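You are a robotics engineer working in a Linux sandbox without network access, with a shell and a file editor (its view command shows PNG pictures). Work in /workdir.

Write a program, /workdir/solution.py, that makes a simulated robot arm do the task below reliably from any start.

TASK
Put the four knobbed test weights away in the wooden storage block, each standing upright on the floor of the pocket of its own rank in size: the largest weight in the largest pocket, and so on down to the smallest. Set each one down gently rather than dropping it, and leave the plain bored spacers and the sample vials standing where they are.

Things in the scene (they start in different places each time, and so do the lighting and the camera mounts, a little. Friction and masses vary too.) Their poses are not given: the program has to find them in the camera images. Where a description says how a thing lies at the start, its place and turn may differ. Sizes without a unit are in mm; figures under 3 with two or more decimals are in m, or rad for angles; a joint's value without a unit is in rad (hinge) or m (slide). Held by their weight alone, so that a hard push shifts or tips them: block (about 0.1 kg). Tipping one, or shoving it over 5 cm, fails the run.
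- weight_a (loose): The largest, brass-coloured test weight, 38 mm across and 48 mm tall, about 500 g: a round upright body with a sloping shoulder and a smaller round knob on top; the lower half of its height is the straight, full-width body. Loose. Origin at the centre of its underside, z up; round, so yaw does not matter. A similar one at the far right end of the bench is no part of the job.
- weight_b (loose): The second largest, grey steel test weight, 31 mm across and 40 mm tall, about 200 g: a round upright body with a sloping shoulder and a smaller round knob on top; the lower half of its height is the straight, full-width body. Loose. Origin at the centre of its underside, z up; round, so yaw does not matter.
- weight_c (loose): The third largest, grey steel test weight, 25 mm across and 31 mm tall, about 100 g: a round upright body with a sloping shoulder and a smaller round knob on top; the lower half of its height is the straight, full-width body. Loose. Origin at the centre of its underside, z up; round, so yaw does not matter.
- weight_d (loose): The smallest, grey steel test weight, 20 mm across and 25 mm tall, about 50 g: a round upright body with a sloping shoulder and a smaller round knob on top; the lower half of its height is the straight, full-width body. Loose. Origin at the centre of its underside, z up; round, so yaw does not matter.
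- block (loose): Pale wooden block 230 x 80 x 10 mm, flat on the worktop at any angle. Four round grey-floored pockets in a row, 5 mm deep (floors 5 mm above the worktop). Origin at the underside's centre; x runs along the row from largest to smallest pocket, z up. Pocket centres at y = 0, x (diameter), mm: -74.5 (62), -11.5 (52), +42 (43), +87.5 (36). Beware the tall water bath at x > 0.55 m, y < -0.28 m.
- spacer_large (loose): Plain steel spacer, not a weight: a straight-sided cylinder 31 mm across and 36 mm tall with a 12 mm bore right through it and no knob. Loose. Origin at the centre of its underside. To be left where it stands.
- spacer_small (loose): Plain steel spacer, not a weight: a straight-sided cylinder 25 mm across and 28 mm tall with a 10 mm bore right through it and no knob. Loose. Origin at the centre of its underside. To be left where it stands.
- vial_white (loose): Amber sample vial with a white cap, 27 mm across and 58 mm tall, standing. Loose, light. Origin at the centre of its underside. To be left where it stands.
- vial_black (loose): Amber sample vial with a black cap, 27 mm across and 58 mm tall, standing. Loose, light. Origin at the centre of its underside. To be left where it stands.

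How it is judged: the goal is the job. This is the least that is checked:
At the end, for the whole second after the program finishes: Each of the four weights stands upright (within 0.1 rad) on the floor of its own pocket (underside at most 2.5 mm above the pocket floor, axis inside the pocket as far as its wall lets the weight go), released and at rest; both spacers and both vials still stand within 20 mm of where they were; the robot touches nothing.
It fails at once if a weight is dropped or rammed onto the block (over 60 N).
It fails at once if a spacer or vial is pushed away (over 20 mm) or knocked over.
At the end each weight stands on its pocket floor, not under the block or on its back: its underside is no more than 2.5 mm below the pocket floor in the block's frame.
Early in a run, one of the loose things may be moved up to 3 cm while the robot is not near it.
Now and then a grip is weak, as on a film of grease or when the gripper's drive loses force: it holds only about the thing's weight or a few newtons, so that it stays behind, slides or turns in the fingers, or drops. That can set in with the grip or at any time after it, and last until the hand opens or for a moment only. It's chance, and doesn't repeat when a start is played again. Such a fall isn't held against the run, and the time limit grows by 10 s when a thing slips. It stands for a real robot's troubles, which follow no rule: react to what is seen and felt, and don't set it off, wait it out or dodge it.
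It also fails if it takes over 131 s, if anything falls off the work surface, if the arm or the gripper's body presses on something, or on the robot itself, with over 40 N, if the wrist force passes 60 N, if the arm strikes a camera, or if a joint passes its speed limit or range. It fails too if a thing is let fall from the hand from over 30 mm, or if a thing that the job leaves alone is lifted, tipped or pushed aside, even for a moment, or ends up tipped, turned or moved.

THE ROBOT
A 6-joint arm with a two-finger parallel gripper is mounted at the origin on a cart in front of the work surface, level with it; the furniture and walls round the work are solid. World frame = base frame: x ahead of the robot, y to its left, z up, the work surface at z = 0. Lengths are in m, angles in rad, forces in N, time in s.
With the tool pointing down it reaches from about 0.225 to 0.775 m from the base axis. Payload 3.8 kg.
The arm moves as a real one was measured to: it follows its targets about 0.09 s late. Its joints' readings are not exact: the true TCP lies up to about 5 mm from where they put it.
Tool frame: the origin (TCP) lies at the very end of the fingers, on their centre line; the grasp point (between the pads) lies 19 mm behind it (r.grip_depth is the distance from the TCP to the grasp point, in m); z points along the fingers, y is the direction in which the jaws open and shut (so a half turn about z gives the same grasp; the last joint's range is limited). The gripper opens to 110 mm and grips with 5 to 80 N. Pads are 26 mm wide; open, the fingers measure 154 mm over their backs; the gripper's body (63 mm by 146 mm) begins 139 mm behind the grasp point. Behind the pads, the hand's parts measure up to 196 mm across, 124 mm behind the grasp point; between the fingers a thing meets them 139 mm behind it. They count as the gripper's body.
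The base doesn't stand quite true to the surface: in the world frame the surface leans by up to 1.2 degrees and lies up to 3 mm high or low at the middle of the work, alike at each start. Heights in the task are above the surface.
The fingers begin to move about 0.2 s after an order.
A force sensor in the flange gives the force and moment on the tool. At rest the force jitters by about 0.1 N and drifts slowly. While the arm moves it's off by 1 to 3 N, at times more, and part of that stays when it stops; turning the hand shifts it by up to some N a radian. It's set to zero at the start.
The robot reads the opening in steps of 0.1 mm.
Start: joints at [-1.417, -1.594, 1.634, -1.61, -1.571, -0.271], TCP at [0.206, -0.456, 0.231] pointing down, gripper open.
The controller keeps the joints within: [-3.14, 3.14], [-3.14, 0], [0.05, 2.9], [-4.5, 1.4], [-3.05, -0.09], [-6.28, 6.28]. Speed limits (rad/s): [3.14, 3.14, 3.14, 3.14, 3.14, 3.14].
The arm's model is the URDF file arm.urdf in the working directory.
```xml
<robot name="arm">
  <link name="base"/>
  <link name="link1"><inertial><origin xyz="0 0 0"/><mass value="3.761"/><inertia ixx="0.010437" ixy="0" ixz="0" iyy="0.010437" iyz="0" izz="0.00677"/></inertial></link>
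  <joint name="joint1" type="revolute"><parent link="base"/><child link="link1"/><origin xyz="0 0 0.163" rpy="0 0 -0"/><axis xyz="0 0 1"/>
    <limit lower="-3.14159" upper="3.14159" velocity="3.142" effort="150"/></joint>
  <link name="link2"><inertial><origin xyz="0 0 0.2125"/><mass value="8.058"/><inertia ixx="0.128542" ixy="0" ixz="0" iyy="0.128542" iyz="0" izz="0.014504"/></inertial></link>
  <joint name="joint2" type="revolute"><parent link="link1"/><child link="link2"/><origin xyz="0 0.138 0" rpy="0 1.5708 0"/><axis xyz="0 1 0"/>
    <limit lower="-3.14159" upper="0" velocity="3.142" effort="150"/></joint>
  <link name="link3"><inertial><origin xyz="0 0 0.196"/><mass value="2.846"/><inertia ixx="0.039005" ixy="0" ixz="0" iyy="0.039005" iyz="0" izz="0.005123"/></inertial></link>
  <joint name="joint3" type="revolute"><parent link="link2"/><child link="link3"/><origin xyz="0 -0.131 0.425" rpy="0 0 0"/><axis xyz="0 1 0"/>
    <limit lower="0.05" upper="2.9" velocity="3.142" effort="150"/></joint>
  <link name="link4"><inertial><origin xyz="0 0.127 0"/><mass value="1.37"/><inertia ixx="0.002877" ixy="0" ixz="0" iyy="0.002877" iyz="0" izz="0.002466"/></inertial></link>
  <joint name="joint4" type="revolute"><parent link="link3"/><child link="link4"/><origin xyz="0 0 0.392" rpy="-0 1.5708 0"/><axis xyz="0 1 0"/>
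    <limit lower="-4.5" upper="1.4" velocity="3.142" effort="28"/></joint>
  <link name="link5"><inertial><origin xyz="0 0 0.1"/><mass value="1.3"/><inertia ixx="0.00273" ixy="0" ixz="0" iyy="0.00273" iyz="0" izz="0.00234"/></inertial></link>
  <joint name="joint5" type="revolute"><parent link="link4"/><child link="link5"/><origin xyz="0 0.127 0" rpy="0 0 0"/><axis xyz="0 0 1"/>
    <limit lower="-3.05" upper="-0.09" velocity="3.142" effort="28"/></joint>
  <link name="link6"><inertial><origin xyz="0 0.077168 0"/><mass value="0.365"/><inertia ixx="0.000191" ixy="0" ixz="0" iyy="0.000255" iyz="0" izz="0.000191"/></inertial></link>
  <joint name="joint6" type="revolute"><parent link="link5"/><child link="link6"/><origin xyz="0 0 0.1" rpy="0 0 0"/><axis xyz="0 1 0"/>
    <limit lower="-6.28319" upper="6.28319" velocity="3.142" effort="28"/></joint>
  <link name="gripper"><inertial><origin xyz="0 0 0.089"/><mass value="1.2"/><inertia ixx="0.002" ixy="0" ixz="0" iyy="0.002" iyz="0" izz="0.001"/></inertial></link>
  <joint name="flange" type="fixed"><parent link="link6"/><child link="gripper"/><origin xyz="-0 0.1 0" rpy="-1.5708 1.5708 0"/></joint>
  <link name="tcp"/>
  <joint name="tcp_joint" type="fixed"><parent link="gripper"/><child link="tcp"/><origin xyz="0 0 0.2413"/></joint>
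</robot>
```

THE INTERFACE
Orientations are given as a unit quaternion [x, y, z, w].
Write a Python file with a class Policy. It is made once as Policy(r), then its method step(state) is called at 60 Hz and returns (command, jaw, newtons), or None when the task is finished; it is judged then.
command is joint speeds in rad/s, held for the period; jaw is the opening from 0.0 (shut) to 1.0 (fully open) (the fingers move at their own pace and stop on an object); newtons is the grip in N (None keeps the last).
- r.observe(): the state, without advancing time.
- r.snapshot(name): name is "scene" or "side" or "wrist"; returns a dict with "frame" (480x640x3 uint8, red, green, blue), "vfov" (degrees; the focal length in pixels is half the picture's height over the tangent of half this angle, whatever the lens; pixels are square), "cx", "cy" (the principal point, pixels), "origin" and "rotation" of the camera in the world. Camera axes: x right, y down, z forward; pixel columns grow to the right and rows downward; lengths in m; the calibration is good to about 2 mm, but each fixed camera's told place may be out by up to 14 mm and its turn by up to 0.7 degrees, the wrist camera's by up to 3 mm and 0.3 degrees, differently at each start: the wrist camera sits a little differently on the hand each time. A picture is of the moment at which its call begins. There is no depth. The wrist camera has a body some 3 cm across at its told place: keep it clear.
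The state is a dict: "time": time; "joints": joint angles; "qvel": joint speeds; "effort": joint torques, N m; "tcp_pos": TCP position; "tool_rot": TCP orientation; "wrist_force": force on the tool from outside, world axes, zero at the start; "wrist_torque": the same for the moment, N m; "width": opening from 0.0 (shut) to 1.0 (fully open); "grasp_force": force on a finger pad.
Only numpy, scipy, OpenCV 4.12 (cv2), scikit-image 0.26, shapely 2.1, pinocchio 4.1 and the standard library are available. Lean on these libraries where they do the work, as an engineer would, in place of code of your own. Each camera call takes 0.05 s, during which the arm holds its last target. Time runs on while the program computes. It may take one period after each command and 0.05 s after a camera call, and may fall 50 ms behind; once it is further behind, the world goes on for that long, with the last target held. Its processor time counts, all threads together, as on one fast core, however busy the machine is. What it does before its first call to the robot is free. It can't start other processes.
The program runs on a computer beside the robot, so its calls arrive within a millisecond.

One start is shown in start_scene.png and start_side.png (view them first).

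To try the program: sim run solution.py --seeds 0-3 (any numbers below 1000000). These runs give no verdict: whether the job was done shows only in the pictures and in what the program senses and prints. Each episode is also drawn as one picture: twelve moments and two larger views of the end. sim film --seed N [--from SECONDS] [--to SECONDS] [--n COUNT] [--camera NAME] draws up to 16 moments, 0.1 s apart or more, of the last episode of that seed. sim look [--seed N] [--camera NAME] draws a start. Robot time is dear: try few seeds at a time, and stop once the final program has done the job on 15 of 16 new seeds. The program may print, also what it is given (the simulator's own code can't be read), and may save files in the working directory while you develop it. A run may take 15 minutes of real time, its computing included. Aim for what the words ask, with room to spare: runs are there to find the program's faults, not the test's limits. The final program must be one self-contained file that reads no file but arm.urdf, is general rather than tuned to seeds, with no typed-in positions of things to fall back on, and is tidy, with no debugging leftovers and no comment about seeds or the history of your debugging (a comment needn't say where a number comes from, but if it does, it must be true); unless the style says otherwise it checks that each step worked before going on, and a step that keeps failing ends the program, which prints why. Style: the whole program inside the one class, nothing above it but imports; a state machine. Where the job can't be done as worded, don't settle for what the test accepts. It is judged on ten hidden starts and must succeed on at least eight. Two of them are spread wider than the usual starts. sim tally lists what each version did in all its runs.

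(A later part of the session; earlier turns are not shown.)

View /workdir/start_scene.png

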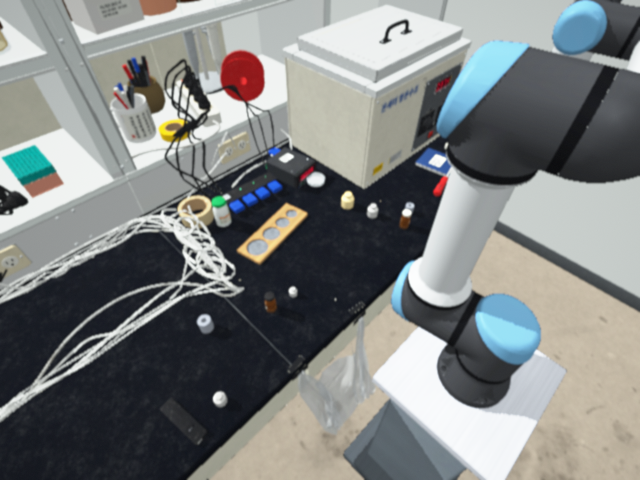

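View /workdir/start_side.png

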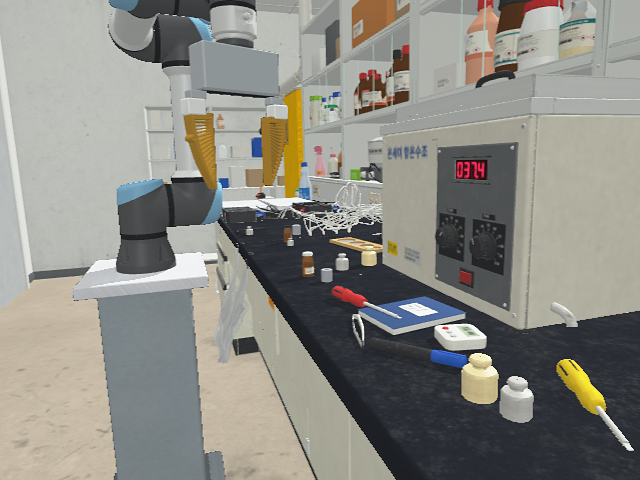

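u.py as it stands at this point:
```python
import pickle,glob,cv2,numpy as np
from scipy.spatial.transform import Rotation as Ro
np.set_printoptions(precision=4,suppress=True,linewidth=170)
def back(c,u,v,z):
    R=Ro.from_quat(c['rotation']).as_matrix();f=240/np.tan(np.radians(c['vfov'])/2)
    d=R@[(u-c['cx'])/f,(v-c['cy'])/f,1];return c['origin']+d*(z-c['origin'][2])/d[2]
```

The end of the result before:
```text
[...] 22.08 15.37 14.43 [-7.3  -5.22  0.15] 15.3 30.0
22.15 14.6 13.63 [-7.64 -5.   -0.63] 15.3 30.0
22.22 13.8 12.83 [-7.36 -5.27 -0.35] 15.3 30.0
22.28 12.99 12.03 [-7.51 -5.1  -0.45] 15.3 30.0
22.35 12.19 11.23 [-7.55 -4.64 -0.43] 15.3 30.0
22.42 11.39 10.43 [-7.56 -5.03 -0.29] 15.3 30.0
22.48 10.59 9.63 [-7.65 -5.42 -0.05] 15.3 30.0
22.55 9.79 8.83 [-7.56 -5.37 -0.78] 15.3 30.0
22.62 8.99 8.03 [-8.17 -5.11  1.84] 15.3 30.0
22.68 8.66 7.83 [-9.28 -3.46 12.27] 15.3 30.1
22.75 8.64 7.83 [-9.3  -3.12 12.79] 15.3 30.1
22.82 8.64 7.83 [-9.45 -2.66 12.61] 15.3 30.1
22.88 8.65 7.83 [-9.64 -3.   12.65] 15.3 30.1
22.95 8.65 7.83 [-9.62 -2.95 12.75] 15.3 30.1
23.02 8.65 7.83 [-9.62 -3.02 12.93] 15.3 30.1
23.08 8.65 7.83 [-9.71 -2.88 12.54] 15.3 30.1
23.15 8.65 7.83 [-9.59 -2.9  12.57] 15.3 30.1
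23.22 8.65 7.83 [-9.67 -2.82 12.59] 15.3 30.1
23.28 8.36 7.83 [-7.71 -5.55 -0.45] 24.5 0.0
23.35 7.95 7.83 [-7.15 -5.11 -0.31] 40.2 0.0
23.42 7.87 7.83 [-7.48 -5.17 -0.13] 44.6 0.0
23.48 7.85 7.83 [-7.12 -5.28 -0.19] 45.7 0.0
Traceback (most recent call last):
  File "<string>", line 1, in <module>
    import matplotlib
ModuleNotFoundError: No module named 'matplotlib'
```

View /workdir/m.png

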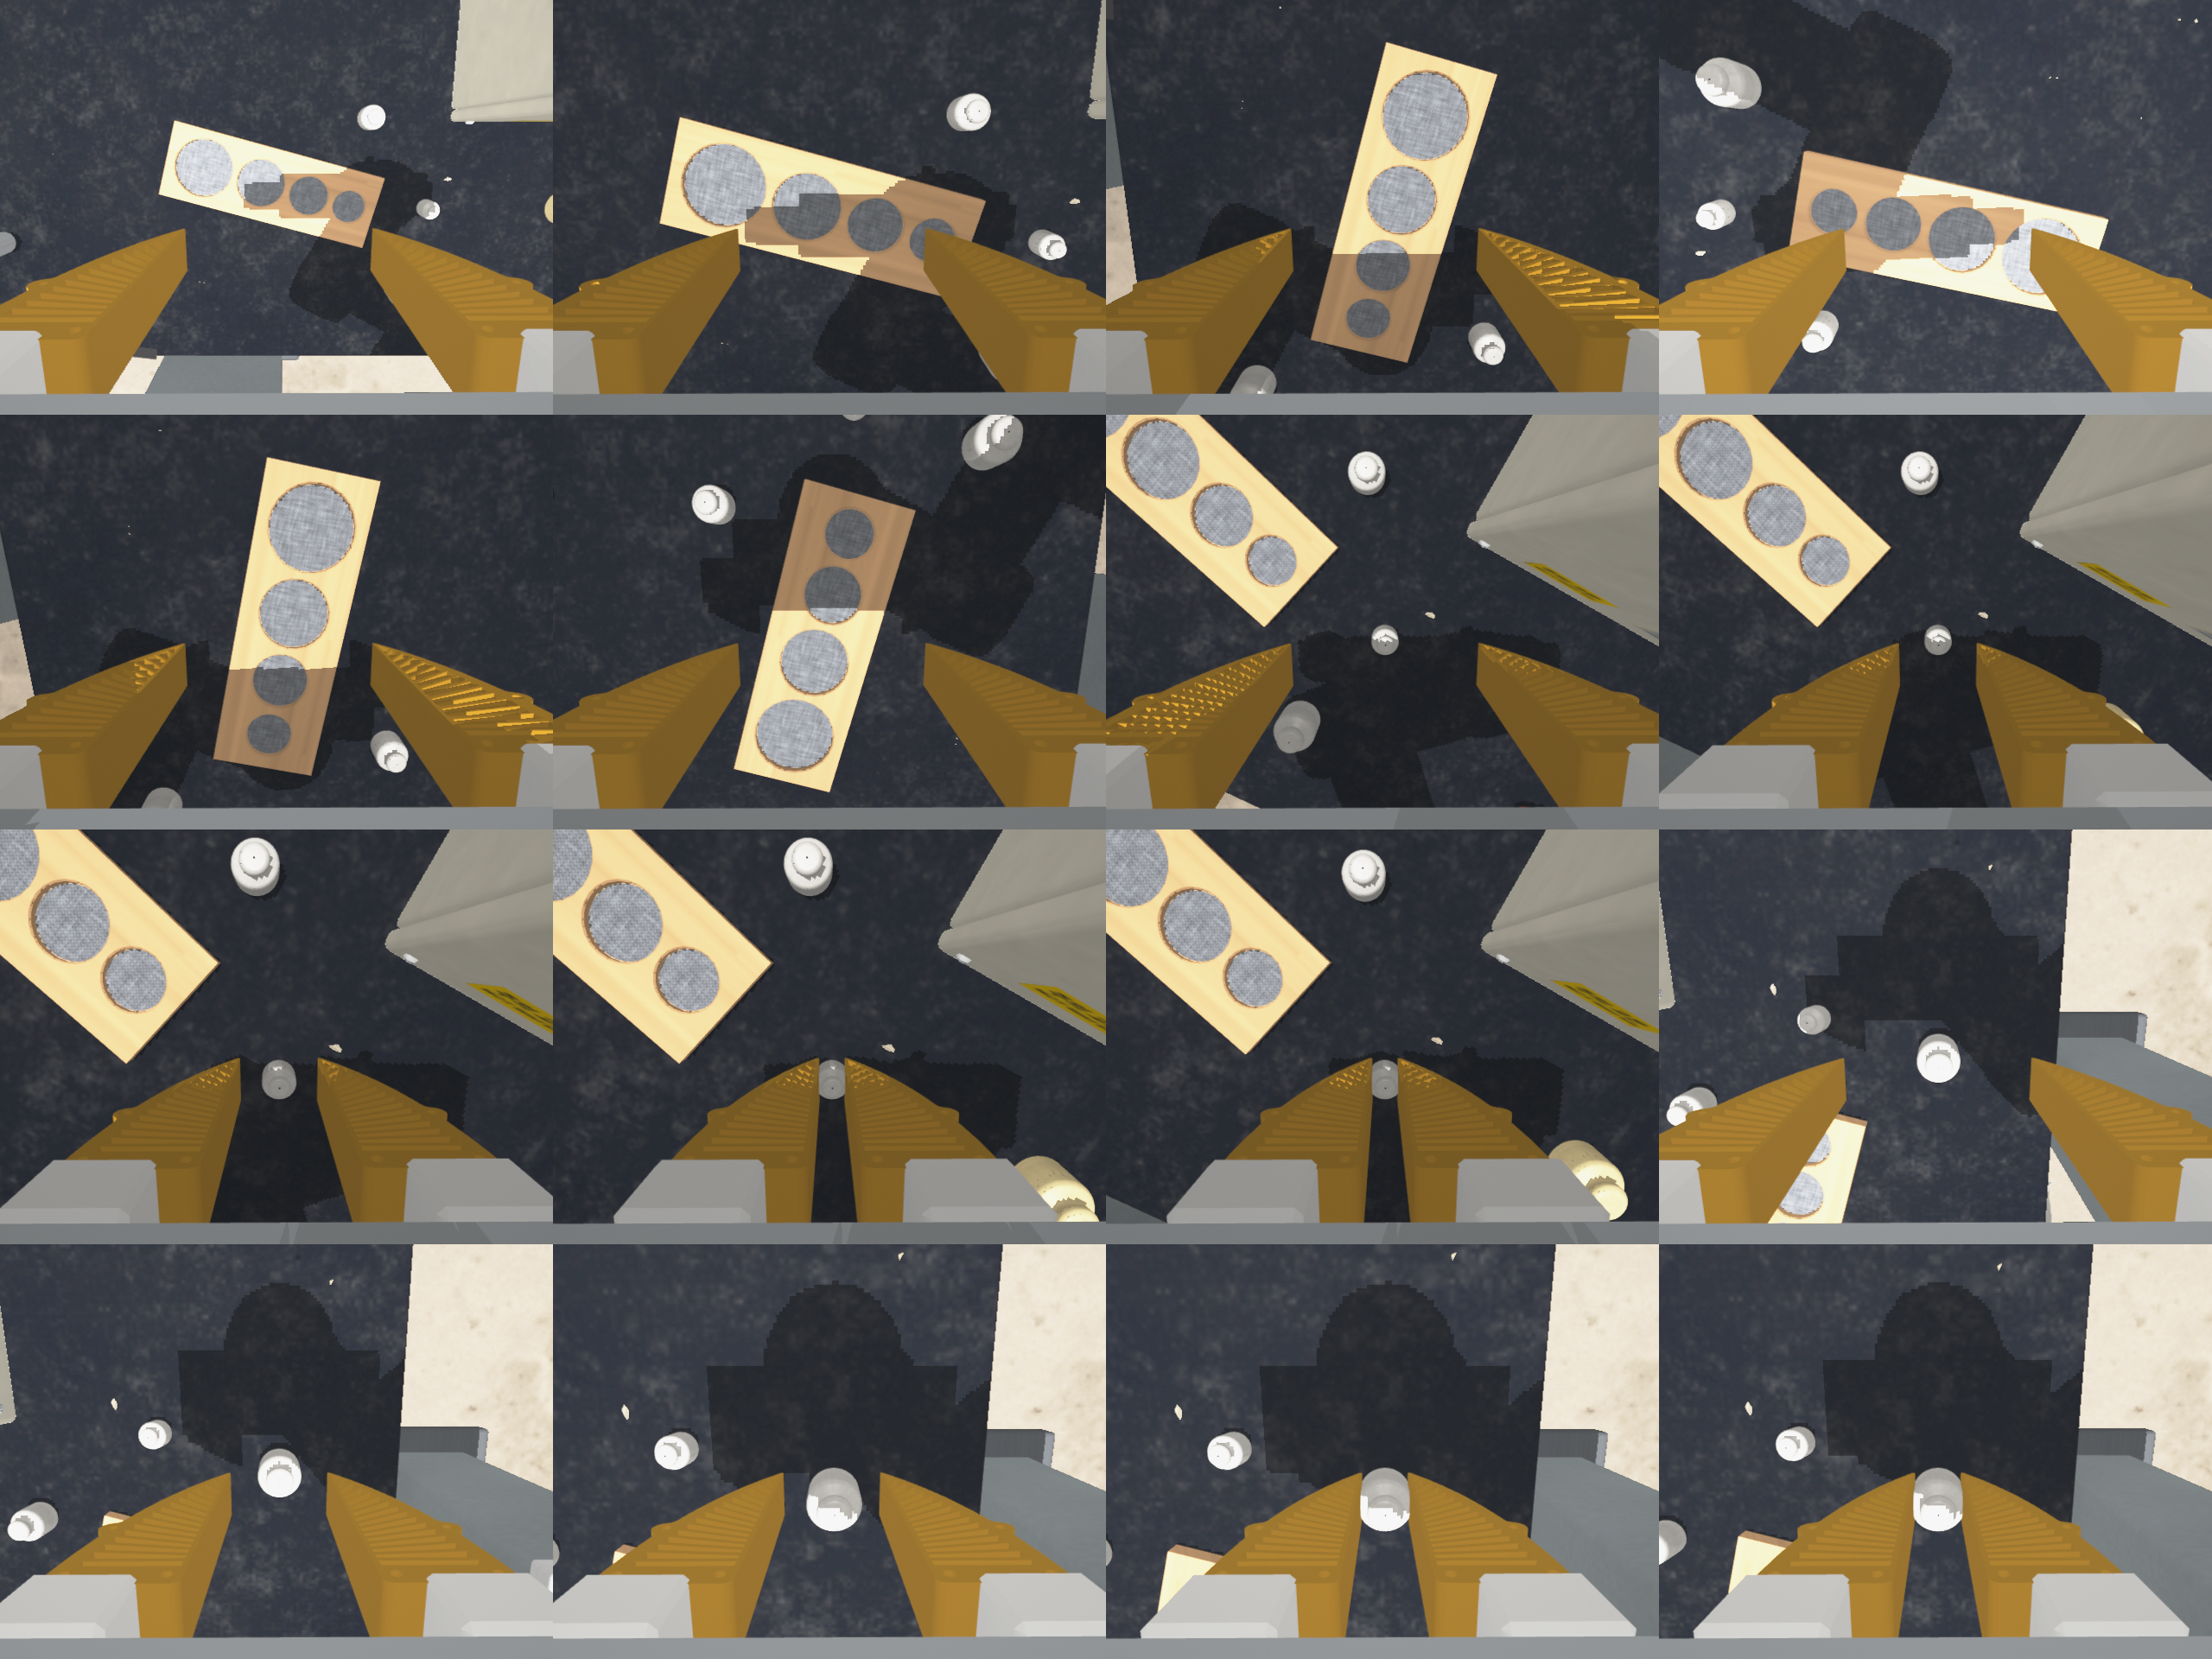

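```bash
cd /workdir; cat > solution.py <<'E'
from collections import Counter
from itertools import product
from types import SimpleNamespace

import cv2
import numpy as np
import pinocchio as pin
import shapely
from scipy.optimize import linear_sum_assignment, minimize
from scipy.spatial.transform import Rotation
from skimage.feature import peak_local_max


class Policy:
    """Puts four test weights into the pockets of their block.

    A state machine: each state is a generator that yields one joint target
    per period and returns the name of the next state.

        survey -> choose -> aim -> grasp -> carry -> set_down -> inspect -> choose ... -> done

    A weight that slips leads to recover, one found on its side to stand_up,
    and a step that keeps failing to failed. Things are found by matching
    their outlines to edges in wrist camera pictures, heights by touch.

    A hand pose is (x, y, z, yaw, tilt): the TCP, the heading of the hand's
    camera side, and how far the hand leans over to that side.
    """

    # The things: (diameter, height), and their shapes as convex parts made of
    # rings at (share of the height, share of the radius).
    SIZES = {
        "weight_a": (0.038, 0.048), "weight_b": (0.031, 0.040),
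        "weight_c": (0.025, 0.031), "weight_d": (0.020, 0.025),
        "spacer_large": (0.031, 0.036), "spacer_small": (0.025, 0.028),
        "vial_white": (0.027, 0.058), "vial_black": (0.027, 0.058),
    }
    BODY_SHARE = 0.61
    SHAPES = {
        "weight": ([(0, 0.97), (0.03, 1), (BODY_SHARE, 1), (0.72, 0.5)],
                   [(0.74, 0.38), (0.85, 0.62), (0.95, 0.62), (1, 0.5)]),
        "spacer": ([(0, 1), (1, 1)], [(1, 0.39)]),
        "vial": ([(0, 1), (0.7, 1)], [(0.8, 0.9), (1, 0.9)]),
    }
    # Each weight's pocket: (place along the block, diameter).
    POCKETS = {
        "weight_a": (-0.0745, 0.062), "weight_b": (-0.0115, 0.052),
        "weight_c": (0.042, 0.043), "weight_d": (0.0875, 0.036),
    }
    BLOCK_HALF = np.array([0.115, 0.040])
    BLOCK_TOP = 0.010
    POCKET_FLOOR = 0.005
    BATH_CORNER = (0.55, -0.28)

    # Seeing.
    AREA = ((0.275, 0.76), (-0.54, 0.56))
    CELL = 0.002
    SWEEP = ((0.38, -0.41), (0.44, -0.28), (0.37, -0.14), (0.49, 0.0),
             (0.37, 0.14), (0.46, 0.28), (0.39, 0.41))
    SWEEP_HEIGHT = 0.23
    LOOK_HEIGHT = 0.08
    MIN_MATCH = 0.3
    SURE_MATCH = 0.5

    # The hand and its motion.
    RATE = 60
    FULL_OPENING = 0.110
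    PAD_HALF = 0.013
    JAW_ROOM = 0.020
    GRIP_HEIGHT = 0.008
    GRIP_FORCE = 25.0
    CARRY_HEIGHT = 0.070
    TRAVEL_SPEED = 0.5
    CARRY_SPEED = 0.28
    VERTICAL_SPEED = 0.16
    TOUCH_SPEED = 0.010
    TURN_SPEED = 2.0
    TOUCH_FORCE = 2.5
    BUMP_FORCE = 15.0
    MAX_TRIES = 4

    def __init__(self, r):
        cv2.setNumThreads(1)
        self.model = pin.buildModelFromUrdf("arm.urdf")
        self.data = self.model.createData()
        self.tcp = self.model.getFrameId("tcp")
        self.robot = r
        self.sensed = r.observe()
        self.target = np.array(self.sensed["joints"])
        tool_x = Rotation.from_quat(self.sensed["tool_rot"]).as_matrix()[:, 0]
        self.pose = np.r_[self.sensed["tcp_pos"], np.arctan2(-tool_x[1], -tool_x[0]), 0.0]
        self.opening = self.FULL_OPENING

        self.camera_shift = np.zeros(3)  # true less told camera place, tool frame
        self.bench = np.zeros(3)         # the bench as seen: z = (x, y, 1) . bench
        self.felt_offset = None          # the bench as felt, less the bench as seen
        self.block = None                # (x, y, z, angle)
        self.things = {}                 # name -> latest match
        self.stored = set()
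        self.handled = set()
        self.tries = Counter()
        self.name = None                 # the weight being worked on
        self.held = None                 # how it sits in the fingers

        self.states = {
            "survey": self.survey, "choose": self.choose, "aim": self.aim,
            "grasp": self.grasp, "carry": self.carry, "set_down": self.set_down,
            "inspect": self.inspect, "recover": self.recover, "stand_up": self.stand_up,
        }
        self.state = "survey"
        self.activity = self.survey()

    def step(self, state):
        self.sensed = state
        while self.state in self.states:
            try:
                target = next(self.activity)
            except StopIteration as end:
                self.state = end.value
                if self.state in self.states:
                    self.activity = self.states[self.state]()
                continue
            limit = 0.85 * self.model.velocityLimit
            speeds = np.clip((target - self.target) * self.RATE, -limit, limit)
            self.target = self.target + speeds / self.RATE
            return speeds, self.opening / self.FULL_OPENING, self.GRIP_FORCE
        return None

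    # ------------------------------------------------------------------ states

    def survey(self):
        """Sweep the camera along the bench and find the block and the things."""
        if self.exhausted("survey"):
            return self.fail("the block or a weight cannot be found on the bench")
        self.opening = self.FULL_OPENING
        yield from self.rise(self.SWEEP_HEIGHT / 2)
        views = []
        for x, y in self.SWEEP[::1 if self.pose[1] < 0 else -1]:
            yield from self.travel([x, y, self.SWEEP_HEIGHT, 0.0, 0.0])
            views.append((yield from self.look(calibrate=self.block is None and not views)))
        if not self.find_block(views, anywhere=True):
            self.say("the block was not seen")
            return "survey"
        self.find_things(views)
        return "choose"

    def choose(self):
        """Take the largest weight that is known and not yet stored."""
        yield self.target
        left = [name for name in self.POCKETS if name not in self.stored]
        if not left:
            self.say("all four weights stand in their pockets")
            return "done"
        self.name = min(left, key=lambda name: name not in self.things)
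        if self.name not in self.things:
            self.say(f"{self.name} was not seen")
            return "survey"
        return "aim"

    def aim(self):
        """Look at the weight from close above: it may have moved."""
        if self.exhausted("aim"):
            return self.fail(f"{self.name} is not in its pocket after {self.MAX_TRIES} tries")
        self.opening = self.FULL_OPENING
        yield from self.travel(self.look_pose())
        view = yield from self.look()
        if not self.find_again(view):
            self.say(f"{self.name} is not where it was expected")
            return "survey"
        if self.over_block(self.things[self.name].pos, 0.03):
            self.find_block([view])
            if self.in_pocket():
                return "inspect"
        return "grasp" if self.things[self.name].heading is None else "stand_up"

    def grasp(self):
        """Feel for the surface beside the weight, then grip its body just above it."""
        pose = self.grasp_pose()
        if pose is None:
            return self.fail(f"there is no room for the hand at {self.name}")
        if not (yield from self.reach_round(pose)):
            return "recover"
        pos, touched = self.things[self.name].pos, self.pose[2]
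        corner = self.corner_drop(pose[4])
        if self.over_block(pos, 0.01):
            underside = self.felt(pos[2])
        else:
            underside = touched - corner
            self.felt_offset = underside - self.bench_height(pos)
        yield from self.move_to_height(max(underside + corner + self.GRIP_HEIGHT, touched + 0.002))
        if not (yield from self.grip(underside)):
            return "recover"
        return "carry"

    def carry(self):
        """Take the weight to above its pocket and look at the block again."""
        pose = self.pocket_pose()
        if pose is None:
            return self.fail(f"there is no room for the hand at the pocket of {self.name}")
        pose[2] += self.CARRY_HEIGHT - self.POCKET_FLOOR
        if not ((yield from self.move_to_height(self.pose[2] + self.CARRY_HEIGHT, self.dropped))
                and (yield from self.travel(pose, loaded=True))):
            return "recover"
        for _ in range(self.MAX_TRIES):
            if self.find_block([(yield from self.look())]):
                return "set_down"
            yield from self.move_to_height(self.pose[2] + 0.03)
        return self.fail("the block is no longer where it was")

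    def set_down(self):
        """Lower the weight until the pocket floor is felt, and let go."""
        height = self.SIZES[self.name][1]
        floor = self.pocket_centre(self.name)
        seated = self.felt(floor[2]) + self.held.depth
        yield from self.move([*floor[:2], *self.pose[2:]], self.VERTICAL_SPEED)
        # The slow part begins above the lowest that the weight can hang after a slide.
        yield from self.move_to_height(
            self.felt(floor[2]) + self.BODY_SHARE * height + 0.002, self.off_body)
        if self.dropped():
            return "recover"
        if not (yield from self.touch_down(seated - 0.012, self.dropped)):
            if self.dropped():
                return "recover"
            return self.fail(f"no pocket floor was felt under {self.name}")
        yield from self.let_go()
        return "inspect"

    def inspect(self):
        """Check by sight that the weight stands in its pocket."""
        view = yield from self.look()
        self.find_block([view])
        if self.find_again(view) and self.in_pocket():
            self.stored.add(self.name)
            self.say(f"{self.name} stands {1000 * self.off_centre():.1f} mm from its pocket's centre")
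            return "choose"
        self.say(f"{self.name} is not seen standing in its pocket")
        return "aim"

    def recover(self):
        """Back off from a failed grasp or a slip, to look for the weight afresh."""
        if self.held is not None:
            self.say(f"{self.name} slipped from the fingers")
        yield from self.let_go()
        return "aim"

    def stand_up(self):
        """Grip a fallen weight at a slant, swing it upright and stand it on the bench."""
        diameter, height = self.SIZES[self.name]
        thing = self.things[self.name]
        slant = np.pi / 4
        depth = max(0.35 * height, self.corner_drop(slant) + 0.002)
        point = thing.pos + self.turned([depth - height / 2, 0, diameter / 2], thing.heading)
        pose = self.best_pose(point, [(thing.heading, slant), (thing.heading + np.pi, -slant)])
        if pose is None:
            return self.fail(f"{self.name} lies on its side with no room for the hand")
        self.say(f"{self.name} lies on its side: standing it up")
        if not (yield from self.reach_round(pose)):
            return "recover"
        yield from self.move_to_height(
            self.pose[2] + max(0.001, diameter / 2 - self.corner_drop(slant) - 0.003))
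        if not (yield from self.grip(self.pose[2] - depth)):
            return "recover"
        spot = self.free_spot()
        bench = self.felt(self.bench_height(spot))
        # Jaws along x keep the leaning hand away from the bath and from the arm.
        yaw = min((self.nearest_yaw(side * np.pi / 2, spot) for side in (-1, 1)),
                  key=lambda option: abs(option - self.pose[3]))
        above = [*spot, bench + depth + self.CARRY_HEIGHT, yaw, -pose[4]]
        if not ((yield from self.move_to_height(above[2], self.dropped))
                and (yield from self.travel(above, loaded=True))
                and (yield from self.move_to_height(bench + depth + 0.012, self.dropped))
                and (yield from self.touch_down(bench, self.dropped))):
            return "recover"
        yield from self.let_go()
        return "aim"

    # ------------------------------------------------------------- bookkeeping

    def say(self, text):
        print(f"[{self.sensed['time']:5.1f} s] {text}")

    def fail(self, reason):
        self.say(f"giving up: {reason}")
        return "failed"

    def exhausted(self, step):
        self.tries[step, self.name] += 1
        return self.tries[step, self.name] > self.MAX_TRIES

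    # ------------------------------------------------------------------ the hand

    def gap(self):
        return self.sensed["width"] * self.FULL_OPENING

    def dropped(self):
        return self.gap() < 0.004

    def off_body(self):
        """Whether the jaws have closed further, onto the shoulder or the knob."""
        return self.gap() < self.held.gap - 0.002

    def reach_round(self, pose):
        """Lower the open fingers round the weight until their tips touch down."""
        pos = self.things[self.name].pos
        self.opening = self.SIZES[self.name][0] + self.JAW_ROOM
        yield from self.travel([*pose[:2], self.pose[2], *pose[3:]])
        yield from self.wait(0.15)
        bench = self.felt(self.bench_height(pos)) + self.corner_drop(pose[4])
        margin = 0.012 if self.felt_offset is None else 0.007
        if self.over_block(pos, 0.03):
            margin += self.BLOCK_TOP
        rest = np.array(self.sensed["wrist_force"])

        def bumped():
            return np.linalg.norm(self.sensed["wrist_force"] - rest) > self.BUMP_FORCE

        reached = ((yield from self.move_to_height(bench + margin, bumped))
                   and (yield from self.touch_down(bench - 0.015)))
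        if not reached:
            self.say(f"the fingers did not find the surface beside {self.name}")
        return reached

    def grip(self, underside):
        """Shut the jaws; true if they stop on something as wide as the weight."""
        self.handled.add(self.name)
        self.opening = 0.0
        yield from self.wait(0.55)
        # The pads give, so the gap reads a few millimetres less than the diameter.
        if not -0.008 < self.gap() - self.SIZES[self.name][0] < 0.003:
            self.say(f"the jaws stopped at {1000 * self.gap():.0f} mm, wrong for {self.name}")
            return False
        self.held = SimpleNamespace(gap=self.gap(), depth=self.pose[2] - underside)
        return True

    def let_go(self):
        """Open a little, rise clear and open wide; the weight is expected below."""
        if self.held is not None:
            pos = np.r_[self.sensed["tcp_pos"][:2], self.support_height(self.pose)]
            self.things[self.name] = SimpleNamespace(pos=pos, heading=None, score=0.0)
            self.held = None
        self.opening = self.SIZES[self.name][0] + self.JAW_ROOM
        yield from self.wait(0.45)
        yield from self.rise(self.bench_height(self.pose) + self.LOOK_HEIGHT)
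        self.opening = self.FULL_OPENING
        yield from self.wait(0.3)

    # -------------------------------------------------------------------- motion

    @staticmethod
    def turned(points, angle):
        return Rotation.from_euler("z", angle).apply(points)

    @staticmethod
    def tool_rotation(yaw, tilt):
        return pin.rpy.rpyToMatrix(0.0, np.pi + tilt, yaw)

    def joints_for(self, pose):
        """Make pose the commanded pose and solve for its joint angles."""
        self.pose = np.array(pose, float)
        rotation = self.tool_rotation(*self.pose[3:])
        joints = self.target.copy()
        for _ in range(3):
            jacobian = pin.computeFrameJacobian(
                self.model, self.data, joints, self.tcp, pin.LOCAL_WORLD_ALIGNED)
            pin.framesForwardKinematics(self.model, self.data, joints)
            frame = self.data.oMf[self.tcp]
            error = np.r_[self.pose[:3] - frame.translation, pin.log3(rotation @ frame.rotation.T)]
            joints += np.linalg.solve(jacobian, error)
        return np.clip(joints, self.model.lowerPositionLimit + 0.02,
                       self.model.upperPositionLimit - 0.02)

    def wait(self, seconds):
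        for _ in range(round(seconds * self.RATE)):
            yield self.target

    @staticmethod
    def arc(start, end, bulge, share):
        """The pose a share of the way from start to end, bowed aside by bulge (x, y)."""
        return start + share * (end - start) + 4 * share * (1 - share) * np.r_[bulge, 0, 0, 0]

    def move(self, end, speed, bulge=(0, 0), stop=None):
        """Move smoothly to a pose; brake and return false if stop() comes true."""
        start, end = self.pose, np.array(end, float)
        path = self.arc(start, end, bulge, np.linspace(0, 1, 12)[:, None])
        length = np.linalg.norm(np.diff(path[:, :3], axis=0), axis=1).sum()
        swing = np.arctan2(end[1], end[0]) - np.arctan2(start[1], start[0])
        turn = max(abs(end[3] - start[3] - swing), 2 * abs(end[4] - start[4]))
        turn *= 1 + max(abs(start[4]), abs(end[4]))
        seconds = max(np.pi / 2 * max(length / speed, turn / self.TURN_SPEED),
                      1.8 * np.sqrt(length), 0.7 * np.sqrt(turn), 0.15)
        phase, pace, stopping = 0.0, 1.0, False
        while phase < 1 and pace > 0:
            stopping = stopping or (stop is not None and stop())
            pace -= 0.125 * stopping
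            phase = min(1.0, phase + pace / (seconds * self.RATE))
            yield self.joints_for(self.arc(start, end, bulge, (1 - np.cos(np.pi * phase)) / 2))
        return not stopping

    def move_to_height(self, z, stop=None):
        end = [*self.pose[:2], z, *self.pose[3:]]
        return (yield from self.move(end, self.VERTICAL_SPEED, stop=stop))

    def rise(self, z):
        if self.pose[2] < z:
            yield from self.move_to_height(z)

    def travel(self, end, loaded=False):
        """Move above the things, round the bath and, if loaded, not over anything."""
        bulge = self.plan_bulge(np.array(end, float), loaded)
        if loaded:
            return (yield from self.move(end, self.CARRY_SPEED, bulge, self.dropped))
        return (yield from self.move(end, self.TRAVEL_SPEED, bulge))

    def touch_down(self, lowest, stop=None):
        """Creep down until something pushes back, then ease off; true on contact."""
        yield from self.wait(0.15)
        forces = []
        for _ in range(6):
            forces.append(self.sensed["wrist_force"][2])
            yield self.target
        while self.pose[2] > lowest and not (stop is not None and stop()):
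            forces.append(self.sensed["wrist_force"][2])
            threshold = np.median(forces[-self.RATE:]) + self.TOUCH_FORCE
            if forces[-1] > threshold:
                yield from self.wait(0.1)
                if self.sensed["wrist_force"][2] > threshold:
                    yield self.joints_for([*self.pose[:2], self.sensed["tcp_pos"][2], *self.pose[3:]])
                    return True
            yield self.joints_for(self.pose - [0, 0, self.TOUCH_SPEED / self.RATE, 0, 0])
        return False

    # ---------------------------------------------------------- scene geometry

    def bench_height(self, pos):
        return self.bench @ [pos[0], pos[1], 1.0]

    def felt(self, seen_height):
        """The TCP height that goes with a height as the camera sees it."""
        return seen_height + (self.felt_offset or 0.0)

    def corner_drop(self, tilt):
        """How far below the TCP the lowest corner of a leaning finger lies."""
        return self.PAD_HALF * abs(np.sin(tilt))

    def pocket_centre(self, name):
        local = [self.POCKETS[name][0], 0, self.POCKET_FLOOR]
        return self.block[:3] + self.turned(local, self.block[3])

    def block_distance(self, points):
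        """How far points lie outside the block, seen from above."""
        local = self.turned(np.asarray(points)[..., :3] - self.block[:3], -self.block[3])
        return (np.abs(local[..., :2]) - self.BLOCK_HALF).max(axis=-1)

    def over_block(self, pos, margin=0.0):
        return self.block_distance(pos) < margin

    def support_height(self, pos):
        if self.over_block(pos):
            return self.block[2] + self.POCKET_FLOOR
        return self.bench_height(pos)

    def bath_distance(self, points):
        return np.maximum(self.BATH_CORNER[0] - points[..., 0], points[..., 1] - self.BATH_CORNER[1])

    def others_distance(self, points, from_above=False):
        """Each point's distance to the nearest thing other than the current weight."""
        distance = np.ones(len(points))
        for name, thing in self.things.items():
            if name != self.name:
                diameter, height = self.SIZES[name]
                gap = np.linalg.norm(points[:, :2] - thing.pos[:2], axis=1) - diameter / 2
                if not from_above:
                    gap = np.maximum(gap, points[:, 2] - thing.pos[2] - height)
                distance = np.minimum(distance, gap)
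        return distance

    def off_centre(self):
        return np.linalg.norm((self.things[self.name].pos - self.pocket_centre(self.name))[:2])

    def in_pocket(self):
        """Whether the weight stands too far inside its pocket to be resting on the rim."""
        play = (self.POCKETS[self.name][1] - self.SIZES[self.name][0]) / 2
        return self.things[self.name].heading is None and self.off_centre() < 0.65 * play

    # ------------------------------------------------------------------ planning

    def finger_points(self, opening, side):
        """Points on one wedge-shaped finger, tool frame."""
        return np.array([
            (x, side * (opening / 2 + share * np.interp(back, (0, 0.038, 0.143), (0.008, 0.022, 0.043))),
             -back)
            for x, share, back in product((-self.PAD_HALF, 0, self.PAD_HALF), (0, 0.5, 1),
                                          (0, 0.02, 0.038, 0.055, 0.08, 0.143))])

    @staticmethod
    def body_points():
        """Points round the gripper's body, the camera and the wrist, tool frame."""
        body = product((-0.034, 0.034), np.linspace(-0.098, 0.098, 9), (-0.14, -0.22))
        camera = product((-0.088,), (-0.02, 0.02), (-0.2, -0.24))
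        wrist = [(0.05 * np.cos(angle), 0.05 * np.sin(angle), z)
                 for angle, z in product(np.arange(8) * np.pi / 4, (-0.25, -0.39))]
        return np.array([*body, *camera, *wrist])

    def nearest_yaw(self, yaw, pos):
        """The equal yaw nearest the present one that leaves the last joint well in range."""
        joint_zero = (self.pose[3] + self.target[5] + np.arctan2(pos[1], pos[0])
                      - np.arctan2(self.pose[1], self.pose[0]))
        options = yaw + 2 * np.pi * np.arange(-3, 4)
        options = options[np.abs(options - joint_zero) < 5.0]
        return options[np.argmin(np.abs(options - self.pose[3]))]

    def best_pose(self, point, attitudes, penalty=lambda yaw: 0.0):
        """The pose at point with the best of these (yaw, tilt); None if none has room."""
        opening = self.SIZES[self.name][0] + self.JAW_ROOM
        fingers = np.vstack([self.finger_points(opening, side) for side in (-1, 1)])
        tips = fingers[:, 2] == 0
        body = self.body_points()
        beside_block = not self.over_block(point, 0.01)
        best, best_merit = None, -np.inf
        for yaw, tilt in attitudes:
            yaw = self.nearest_yaw(yaw, point)
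            rotation = self.tool_rotation(yaw, tilt)
            placed = point + fingers @ rotation.T
            room = self.others_distance(placed).min()
            bath_room = self.bath_distance(point + body @ rotation.T).min()
            if room < 0.001 or bath_room < 0.003:
                continue
            merit = (3 * min(room, 0.012) + min(room, 0.035) + 2 * min(bath_room, 0.02)
                     - 0.04 * abs(tilt) - 0.002 * abs(yaw - self.pose[3]) - penalty(yaw))
            if beside_block:
                merit += 3 * min(self.block_distance(placed[tips]).min(), 0.01)
            if merit > best_merit:
                best, best_merit = np.r_[point, yaw, tilt], merit
        return best

    def row_yaws(self):
        """Yaws with the jaws across the row and enough block ahead of the camera."""
        along = self.POCKETS[self.name][0]
        return [self.block[3] + turn for turn in (0, np.pi)
                if self.BLOCK_HALF[0] - along * np.cos(turn) > 0.06]

    def off_row(self, yaw):
        return min(np.arccos(np.cos(yaw - row)) for row in self.row_yaws())

    def grasp_pose(self):
        point = self.things[self.name].pos + [0, 0, self.GRIP_HEIGHT]
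        attitudes = product(np.radians(np.arange(0, 360, 10)), (0.0, 0.12, 0.24))
        return self.best_pose(point, attitudes, lambda yaw: 0.0025 * self.off_row(yaw))

    def look_pose(self):
        """A pose from which the camera sees the weight between the open fingers."""
        pos = self.things[self.name].pos
        pose = self.grasp_pose()
        if pose is None:
            pose = np.r_[pos - [0.1, 0, 0], 0.0, 0.0]
        pose[2] = self.bench_height(pos) + self.LOOK_HEIGHT
        return pose

    def pocket_pose(self):
        floor = self.pocket_centre(self.name)
        point = np.r_[floor[:2], self.felt(floor[2]) + self.held.depth]
        attitudes = [(row + turn, self.pose[4])
                     for row, turn in product(self.row_yaws(), np.radians(np.arange(-90, 91, 10)))]
        return self.best_pose(point, attitudes, lambda yaw: 0.008 * self.off_row(yaw))

    def free_spot(self):
        """A clear place on the bench near the hand."""
        spots = np.array(list(product(np.arange(0.38, 0.52, 0.01), np.arange(-0.35, 0.36, 0.01), [0])))
        room = np.min([self.others_distance(spots, from_above=True),
                       self.block_distance(spots) + 0.03, self.bath_distance(spots) - 0.06], axis=0)
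        merit = np.minimum(room, 0.08) - 0.05 * np.linalg.norm(spots[:, :2] - self.pose[:2], axis=1)
        return spots[np.argmax(merit), :2]

    def plan_bulge(self, end, loaded):
        """How far to bow the path to end aside."""
        shares = np.linspace(0, 1, 25)[:, None]
        straight = self.arc(self.pose, end, (0, 0), shares)
        body = self.body_points()
        bodies = np.array([body @ self.tool_rotation(*pose[3:]).T for pose in straight])

        def cost(bulge):
            path = self.arc(self.pose, end, bulge, shares)[:, :3]
            bath_room = self.bath_distance(path[:, None] + bodies).min(axis=1)
            reach = np.linalg.norm(path[:, :2], axis=1)
            total = np.linalg.norm(bulge) + 200 * np.maximum(0.02 - bath_room, 0).sum()
            total += 200 * np.maximum(np.abs(reach - 0.52) - 0.21, 0).sum()
            if loaded:
                total += 3 * np.maximum(0.04 - self.others_distance(path, from_above=True), 0).sum()
                total += 3 * np.maximum(self.AREA[0][0] + 0.06 - path[:, 0], 0).sum()
                total += 0.01 * self.over_block(path, 0.015).sum()
            return total

        if cost((0, 0)) == 0:
            return 0, 0
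        steps = (-0.2, -0.14, -0.1, -0.07, -0.04, -0.02, 0, 0.02, 0.04, 0.07, 0.1, 0.14)
        return min(product(steps, steps), key=cost)

    # ------------------------------------------------------------------ pictures

    def look(self, calibrate=False):
        """Come to rest and take a wrist camera view."""
        yield from self.wait(0.2)
        return self.make_view(self.robot.snapshot("wrist"), calibrate)

    def make_view(self, shot, calibrate):
        """A picture's camera model and the maps that things are matched against."""
        tool = Rotation.from_quat(self.sensed["tool_rot"])
        focal = shot["frame"].shape[0] / 2 / np.tan(np.radians(shot["vfov"]) / 2)
        lens = np.array([[focal, 0, shot["cx"]], [0, focal, shot["cy"]], [0, 0, 1]])
        view = SimpleNamespace(origin=np.array(shot["origin"]),
                               matrix=lens @ Rotation.from_quat(shot["rotation"]).as_matrix().T)
        if calibrate:
            self.calibrate(view, shot["frame"], tool)
        view.origin += tool.apply(self.camera_shift)

        hand = np.zeros(shot["frame"].shape[:2], np.uint8)
        hand[-35:] = 1
        for side in (-1, 1):
            finger = self.sensed["tcp_pos"] + tool.apply(self.finger_points(self.gap(), side))
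            cv2.fillConvexPoly(hand, cv2.convexHull(self.project(view, finger).astype(np.int32)), 1)
        view.clear = 1 - cv2.dilate(hand, np.ones((9, 9))).astype(np.float32)

        image = cv2.GaussianBlur(shot["frame"].astype(np.float32), (0, 0), 0.9)
        red, _, blue = cv2.split(image)
        bench_red = np.percentile(red[::4, ::4][view.clear[::4, ::4] > 0], 35)
        bright = np.clip((red - bench_red - 15) / 25, 0, 1)
        view.solid = np.maximum(bright, np.clip((red - blue - 5) / 10, 0, 1))
        view.wood = bright * np.clip((red - blue - 8) / 25, 0, 1)

        # Edge directions as doubled angles, so that it does not matter which side is
        # brighter, scaled by the strongest edge nearby, so that shadows do not matter.
        dx, dy = (cv2.Sobel(image, cv2.CV_32F, *order, scale=1 / 8) for order in ((1, 0), (0, 1)))
        xx, yy, xy = (cv2.transform(a * b, np.ones((1, 3))) for a, b in ((dx, dx), (dy, dy), (dx, dy)))
        scale = view.clear / (cv2.dilate(xx + yy, np.ones((5, 5))) + 25)
        view.edges = cv2.merge([(xx - yy) * scale, 2 * xy * scale])
        view.features = np.dstack([view.edges, (1 - view.solid) * view.clear]).astype(np.float32)
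        return view

    def calibrate(self, view, frame, tool):
        """Correct the camera's place on the hand by where it sees the open fingertips."""
        orange = cv2.inRange(cv2.cvtColor(frame, cv2.COLOR_RGB2HSV), (15, 150, 50), (26, 255, 255))
        shifts = []
        for side in (-1, 1):
            tip = self.sensed["tcp_pos"] + tool.apply([-self.PAD_HALF, side * self.gap() / 2, 0])
            u, v = self.project(view, tip).astype(int)
            rows, columns = np.nonzero(orange[v - 15:v + 25, u - 15:u + 16])
            if len(rows) < 50:
                return
            seen = [u - 15 + np.percentile(columns, 50 + 49 * side), v - 15.5 + rows.min()]
            shifts.append(tool.inv().apply(tip - self.unproject(view, seen, tip[2])))
        if np.linalg.norm(shifts, axis=1).max() < 0.006:
            self.camera_shift = np.mean(shifts, axis=0)

    @staticmethod
    def project(view, points):
        rays = (points - view.origin) @ view.matrix.T
        return rays[..., :2] / rays[..., 2:]

    @staticmethod
    def unproject(view, pixel, z):
        ray = np.linalg.solve(view.matrix, [*pixel, 1.0])
        return view.origin + ray * (z - view.origin[2]) / ray[2]

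    @staticmethod
    def sample(image, pixels):
        """Image values at a two-dimensional array of pixels; zero outside."""
        return cv2.remap(image, pixels.astype(np.float32), None, cv2.INTER_LINEAR)

    def top_view(self, views, layer, z):
        """A layer averaged over the views on a level grid: (grid, mean, seen)."""
        x, y = np.meshgrid(*(np.arange(*span, self.CELL) for span in self.AREA), indexing="ij")
        grid = np.dstack([x, y, np.full_like(x, z)])
        total, count = np.zeros((2, *x.shape), np.float32)
        for view in views:
            pixels = self.project(view, grid)
            total += self.sample(getattr(view, layer) * view.clear, pixels)
            count += self.sample(view.clear, pixels)
        return grid, total / np.maximum(count, 1), count > 0.5

    # --------------------------------------------------------- finding the block

    def find_block(self, views, anywhere=False):
        """Update the block's pose; unless anywhere, it is near its last one and as high."""
        fits = [] if anywhere else [self.fit_block(views, self.block)]
        if not fits or fits[0][0] < self.SURE_MATCH:
            guess = self.guess_block(views, anywhere)
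            fits.append(self.fit_block(views, guess))
            if anywhere:
                fits.append(self.fit_block(views, guess + [0, 0, 0, np.pi]))
        score, pose = max(fits, key=lambda fit: fit[0])
        if score < self.MIN_MATCH:
            return False
        self.block = pose
        for name in self.stored:
            self.things[name].pos = self.pocket_centre(name)
        return True

    def guess_block(self, views, anywhere):
        """A rough block pose, from where the top view is wood-coloured."""
        z = 0.0 if self.block is None else self.block[2]
        grid, wood, seen = self.top_view(views, "wood", z + self.BLOCK_TOP)
        half = round(0.135 / self.CELL)
        evidence = np.pad((2 * wood - 0.7) * seen, half).astype(np.float32)
        x, y = np.mgrid[-half:half + 1, -half:half + 1] * self.CELL
        outside = np.maximum(np.abs(x) - self.BLOCK_HALF[0], np.abs(y) - self.BLOCK_HALF[1])
        template = np.select([outside < 0, outside < 0.008], [1, -1]).astype(np.float32)
        for along, diameter in self.POCKETS.values():
            template[np.hypot(x - along, y) < diameter / 2] = -1
        if anywhere:
            angles, allowed = np.arange(0, 360, 4), True
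        else:
            angles = np.degrees(self.block[3]) + np.arange(-30, 31, 2)
            allowed = np.linalg.norm(grid[..., :2] - self.block[:2], axis=2) < 0.06
        guesses = []
        for angle in angles:
            turn = cv2.getRotationMatrix2D((half, half), float(angle), 1)
            scores = cv2.matchTemplate(evidence, cv2.warpAffine(template, turn, x.shape), cv2.TM_CCORR)
            cell = np.unravel_index(np.argmax(np.where(allowed, scores, -np.inf)), scores.shape)
            guesses.append((scores[cell], *grid[cell][:2], z, np.radians(angle)))
        return np.array(max(guesses)[1:])

    def fit_block(self, views, guess):
        """Fit the block's top edges and pocket rims to the views: (score, pose)."""
        rims = [shapely.Point(along, 0).buffer(diameter / 2) for along, diameter in self.POCKETS.values()]
        lines = [shape.exterior for shape in (shapely.box(*-self.BLOCK_HALF, *self.BLOCK_HALF), *rims)]
        strokes = np.concatenate([self.strokes(line, 0.004) for line in lines], axis=1)
        strokes = np.dstack([strokes, np.full(strokes.shape[:2], self.BLOCK_TOP)])
        # One view cannot tell the height, so that stays as it is.
        axes = np.diag([0.001, 0.001, 0.002, 0.01])[[0, 1, 2, 3] if len(views) > 1 else [0, 1, 3]]

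        def misfit(change, maps):
            pose = guess + change @ axes
            placed = pose[:3] + strokes @ pin.rpy.rpyToMatrix(0.0, 0.0, pose[3]).T
            total = count = 0.0
            for view, edges in zip(views, maps):
                pixels, directions = self.edge_directions(self.project(view, placed))
                total += (self.sample(edges, pixels[None])[0] * directions).sum()
                count += self.sample(view.clear, pixels[None]).sum()
            return -total / max(count, 60)

        change = np.zeros(len(axes))
        for blur in (3.0, 0.5):
            maps = [cv2.GaussianBlur(view.edges, (0, 0), blur) for view in views]
            simplex = np.vstack([change, change + blur * np.eye(len(axes))])
            fit = minimize(misfit, change, args=(maps,), method="Nelder-Mead",
                           options={"initial_simplex": simplex, "xatol": 0.1, "fatol": 0.01})
            change = fit.x
        return -fit.fun, guess + change @ axes

    @staticmethod
    def strokes(line, step):
        """A line cut into pieces about a step long: their starts and their ends."""
        corners = shapely.get_coordinates(line)
        along = np.r_[0, np.cumsum(np.linalg.norm(np.diff(corners, axis=0), axis=1))]
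        marks = np.linspace(0, along[-1], max(2, round(along[-1] / step)))
        points = np.column_stack([np.interp(marks, along, axis) for axis in corners.T])
        return np.array([points[:-1], points[1:]])

    @staticmethod
    def edge_directions(strokes):
        """The middles of strokes in a picture and the doubled angles of their normals."""
        du, dv = (strokes[1] - strokes[0]).T
        angle = 2 * np.arctan2(du, -dv)
        return strokes.mean(axis=0), np.column_stack([np.cos(angle), np.sin(angle)])

    # -------------------------------------------------------- finding the things

    def find_things(self, views):
        """Give each thing not yet stored the place in the views that suits it best."""
        places = self.candidate_places(views)
        names = [name for name in self.SIZES if name not in self.stored]
        self.things = {name: self.things[name] for name in self.stored}
        heights = np.arange(-0.012, 0.0121, 0.0015)
        matches = [[self.match(views, name, place, 0.008, heights) for place in places] for name in names]
        scores = np.array([[match.score for match in row] for row in matches])
        for row, column in zip(*linear_sum_assignment(np.maximum(scores, 0) ** 3, maximize=True)):
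            if scores[row, column] > self.MIN_MATCH:
                self.things[names[row]] = matches[row][column]
        if not self.handled:
            self.fit_bench()
        elif self.name in self.handled - self.stored:
            self.find_fallen(views, places)

    def candidate_places(self, views):
        """Places beside the block where most views show something that is not bench."""
        grid, solid, _ = self.top_view(views, "solid", self.block[2] + 0.012)
        beside = self.block_distance(grid.reshape(-1, 3)).reshape(solid.shape) > 0.002
        filled = (solid > 0.6) & beside & (self.bath_distance(grid) > 0)
        blobs = (cv2.GaussianBlur(filled.astype(np.float32), (0, 0), 0.007 / self.CELL)
                 - 0.7 * cv2.GaussianBlur(filled.astype(np.float32), (0, 0), 0.016 / self.CELL))
        cells = peak_local_max(blobs, min_distance=9, threshold_abs=0.22, num_peaks=36,
                               exclude_border=False, p_norm=2)
        return [np.r_[grid[row, column, :2], self.block[2]] for row, column in cells]

    def fit_bench(self):
        """Fit a plane, pulled slightly towards level, to the undersides of the things."""
        points = np.array([self.block[:3]] + [
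            thing.pos for name, thing in self.things.items()
            if thing.score > self.SURE_MATCH and not name.startswith("vial")])
        middle = points.mean(axis=0)
        spread = points - middle
        slope = np.linalg.solve(spread[:, :2].T @ spread[:, :2] + 0.003 * np.eye(2),
                                spread[:, :2].T @ spread[:, 2])
        self.bench = np.r_[slope, middle[2] - slope @ middle[:2]]

    def find_fallen(self, views, places):
        """Look for the current weight on the block as well, and on its side."""
        places = [np.r_[place[:2], self.bench_height(place)] for place in places]
        places = [place for place in places if self.others_distance(place[None], True)[0] > 0]
        places.sort(key=lambda place: -self.match(views, self.name, place, 0.008).score)
        areas = [(place, 0.016, (0.0,)) for place in places[:5]]
        areas += [(self.pocket_centre(name), 0.05, (-0.005, 0.0, 0.005)) for name in self.POCKETS]
        options = [self.match(views, self.name, *area, heading=heading, alone=True)
                   for area, heading in product(areas, [None, *np.radians(np.arange(0, 360, 20))])]
        if self.name in self.things:
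            options.append(self.things.pop(self.name))
        best = max(options, key=lambda match: match.score)
        if best.score > self.MIN_MATCH:
            self.things[self.name] = best

    def find_again(self, view):
        """Update the current weight's place from one close view; true if it is seen."""
        last = self.things[self.name]
        place = np.r_[last.pos[:2], self.support_height(last.pos)]
        headings = [None] if last.heading is None else last.heading + np.radians(np.arange(-20, 21, 4))
        best = max((self.match([view], self.name, place, 0.006, heading=heading) for heading in headings),
                   key=lambda match: match.score)
        if best.score < self.SURE_MATCH or self.name in self.handled:
            headings = [None]
            if self.name in self.handled:
                headings += list(np.radians(np.arange(0, 360, 10)))
            wide = max((self.match([view], self.name, place, 0.05, heading=heading, alone=True)
                        for heading in headings), key=lambda match: match.score)
            if wide.score > max(best.score + 0.05, 0.4):
                best = wide
        if best.score < self.MIN_MATCH:
            return False
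        self.things[self.name] = best
        return True

    def match(self, views, name, place, reach, heights=(0.0,), heading=None, alone=False):
        """Where, within reach of place, a thing's outline fits the views best.

        heading is None for a standing thing, else the way its top points as it
        lies. With alone, places taken by other things are left out.
        """
        steps = np.linspace(-reach, reach, min(2 * round(reach / 0.0007) + 1, 101))
        offsets = np.stack(np.meshgrid(heights, steps, steps, indexing="ij")[::-1], axis=-1)
        spots = place + offsets.reshape(-1, len(steps), 3)
        middle = np.array([0, 0, self.SIZES[name][1] / 2])
        parts = self.shape_points(name, heading)
        total, count = np.zeros(spots.shape[:2]), 0.0
        for view in views:
            centre = self.project(view, place + middle)
            if not self.sample(view.clear, centre[None, None])[0, 0]:
                continue
            template, corner, visible = self.template(view, name, [place + part for part in parts])
            shifts = self.project(view, spots + middle) - centre
            margin = int(np.abs(shifts).max()) + 2
            size = np.array(template.shape[1::-1]) + 2 * margin
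            window = cv2.warpAffine(view.features, np.c_[np.eye(2), margin - corner], size.tolist(),
                                    flags=cv2.INTER_NEAREST)
            total += self.sample(cv2.matchTemplate(window, template, cv2.TM_CCORR), shifts + margin)
            count += visible
        spots = spots.reshape(-1, 3)
        scores = total.ravel() / max(count, 0.9 * min(len(views), 2))
        if alone:
            scores[self.others_distance(spots, from_above=True) < 0.006] = 0
        best = np.argmax(scores)
        return SimpleNamespace(pos=spots[best], heading=heading, score=scores[best])

    def shape_points(self, name, heading):
        """Points on each convex part of a thing, from the spot on the surface below its middle."""
        diameter, height = self.SIZES[name]
        angles = np.linspace(0, 2 * np.pi, 32, endpoint=False)
        ring = np.column_stack([np.cos(angles), np.sin(angles), np.zeros_like(angles)]) * diameter / 2
        parts = [np.vstack([ring * width + [0, 0, level * height] for level, width in rings])
                 for rings in self.SHAPES[name.split("_")[0]]]
        if heading is None:
            return parts
        lay = pin.rpy.rpyToMatrix(0.0, np.pi / 2, heading)
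        return [(part - [0, 0, height / 2]) @ lay.T + [0, 0, diameter / 2] for part in parts]

    def template(self, view, name, parts):
        """What a thing adds to a view's features: (template, its corner, share in sight).

        Edges along its outline and round its top count for it; bench showing
        inside the outline counts against a weight or a spacer.
        """
        lower, upper = (shapely.linestrings(self.project(view, part)).convex_hull for part in parts)
        lines = [*shapely.get_parts(lower.exterior.difference(upper)), upper.exterior]
        strokes = np.concatenate([self.strokes(line, 0.7) for line in lines if line.length > 0], axis=1)
        pixels, directions = self.edge_directions(strokes)
        corner = np.floor(pixels.min(axis=0)) - 1
        columns, rows = np.round(pixels - corner).astype(int).T
        template = np.zeros((rows.max() + 2, columns.max() + 2, 3), np.float32)
        np.add.at(template[..., :2], (rows, columns), directions / len(pixels))
        if not name.startswith("vial"):
            inside = np.zeros(template.shape[:2], np.uint8)
            for part, solid in ((lower, 1), (upper, int(name in self.POCKETS))):
                outline = np.round(shapely.get_coordinates(part) - corner).astype(np.int32)
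                cv2.fillConvexPoly(inside, outline, solid)
            inside = cv2.erode(inside, np.ones((3, 3)))
            template[..., 2] = -3.0 * inside / max(inside.sum(), 1)
        return template, corner, self.sample(view.clear, pixels[None]).mean()
E
cat > off.py <<'E'
from u import *
import sys,time,importlib
from solution import Policy
import shapely
class R:
    def __init__(s,st): s.st=st
    def observe(s): return s.st
def views(S,cal=True):
    p=Policy(R(S[0]['st']));V=[]
    for i,c in enumerate(S):
        p.sensed=c['st'];V.append(p.make_view(c,i==0 and cal))
    return p,V
def draw(p,v,c):
    I=c['frame'][...,::-1].copy();I[v.clear==0]//=2
    for n,t in p.things.items():
        for part in p.shape_points(n,t.heading):
            h=cv2.convexHull((p.project(v,t.pos+part)*16).astype('i4'));cv2.polylines(I,[h],True,(0,0,255),1,16,4)
        cv2.putText(I,n[0]+n.split('_')[1][0]+' %.2f'%t.score,tuple((h[0,0]//16+5).tolist()),0,.45,(0,255,0))
    for n,(a,d) in p.POCKETS.items():
        an=np.linspace(0,6.3,40);P=p.pocket_centre(n)+np.c_[np.cos(an)*d/2,np.sin(an)*d/2,an*0+.005]
        cv2.polylines(I,[(p.project(v,P)*16).astype('i4')],True,(255,0,0),1,16,4)
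    return I
def survey(S,verbose=True):
    t=time.process_time();p,V=views(S);t1=time.process_time()
    ok=p.find_block(V,True);t2=time.process_time();p.find_things(V);t3=time.process_time()
    print('shift',p.camera_shift*1000,'block',p.block,round(p.fit_block(V,p.block)[0],2),'bench',p.bench,'t',np.diff([t,t1,t2,t3]))
    if verbose:
      pl=p.candidate_places(V);print(len(pl))
      for q in pl:
        M=[p.match(V,n,q,.008,np.arange(-.012,.0121,.0015)) for n in p.SIZES];s=np.array([m.score for m in M])
        if s.max()>.2: print(s.round(2),M[s.argmax()].pos,[n for n,t in p.things.items() if np.linalg.norm(t.pos[:2]-q[:2])<.012])
    return p,V
if __name__=='__main__':
    rows=[]
    for f in sorted(glob.glob('d/sv*')):
        S,L=pickle.load(open(f,'rb'));p,V=survey(S)
        rows.append(np.vstack([draw(p,V[i],S[i]) for i in (1,2,3)]))
    cv2.imwrite('m.png',np.hstack(rows))
    S,L=pickle.load(open(glob.glob('d/p2*')[0],'rb'))
    for cal in (False,True):
        p,V=views(S[:11],cal);p.find_block(V[:6],True);print(p.block,p.camera_shift,p.fit_block(V[:6],p.block)[0])
        for v in V: print(p.fit_block([v],p.block),p.fit_block([v,v],p.block)[1][2].round(4))
E
python3 off.py
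```

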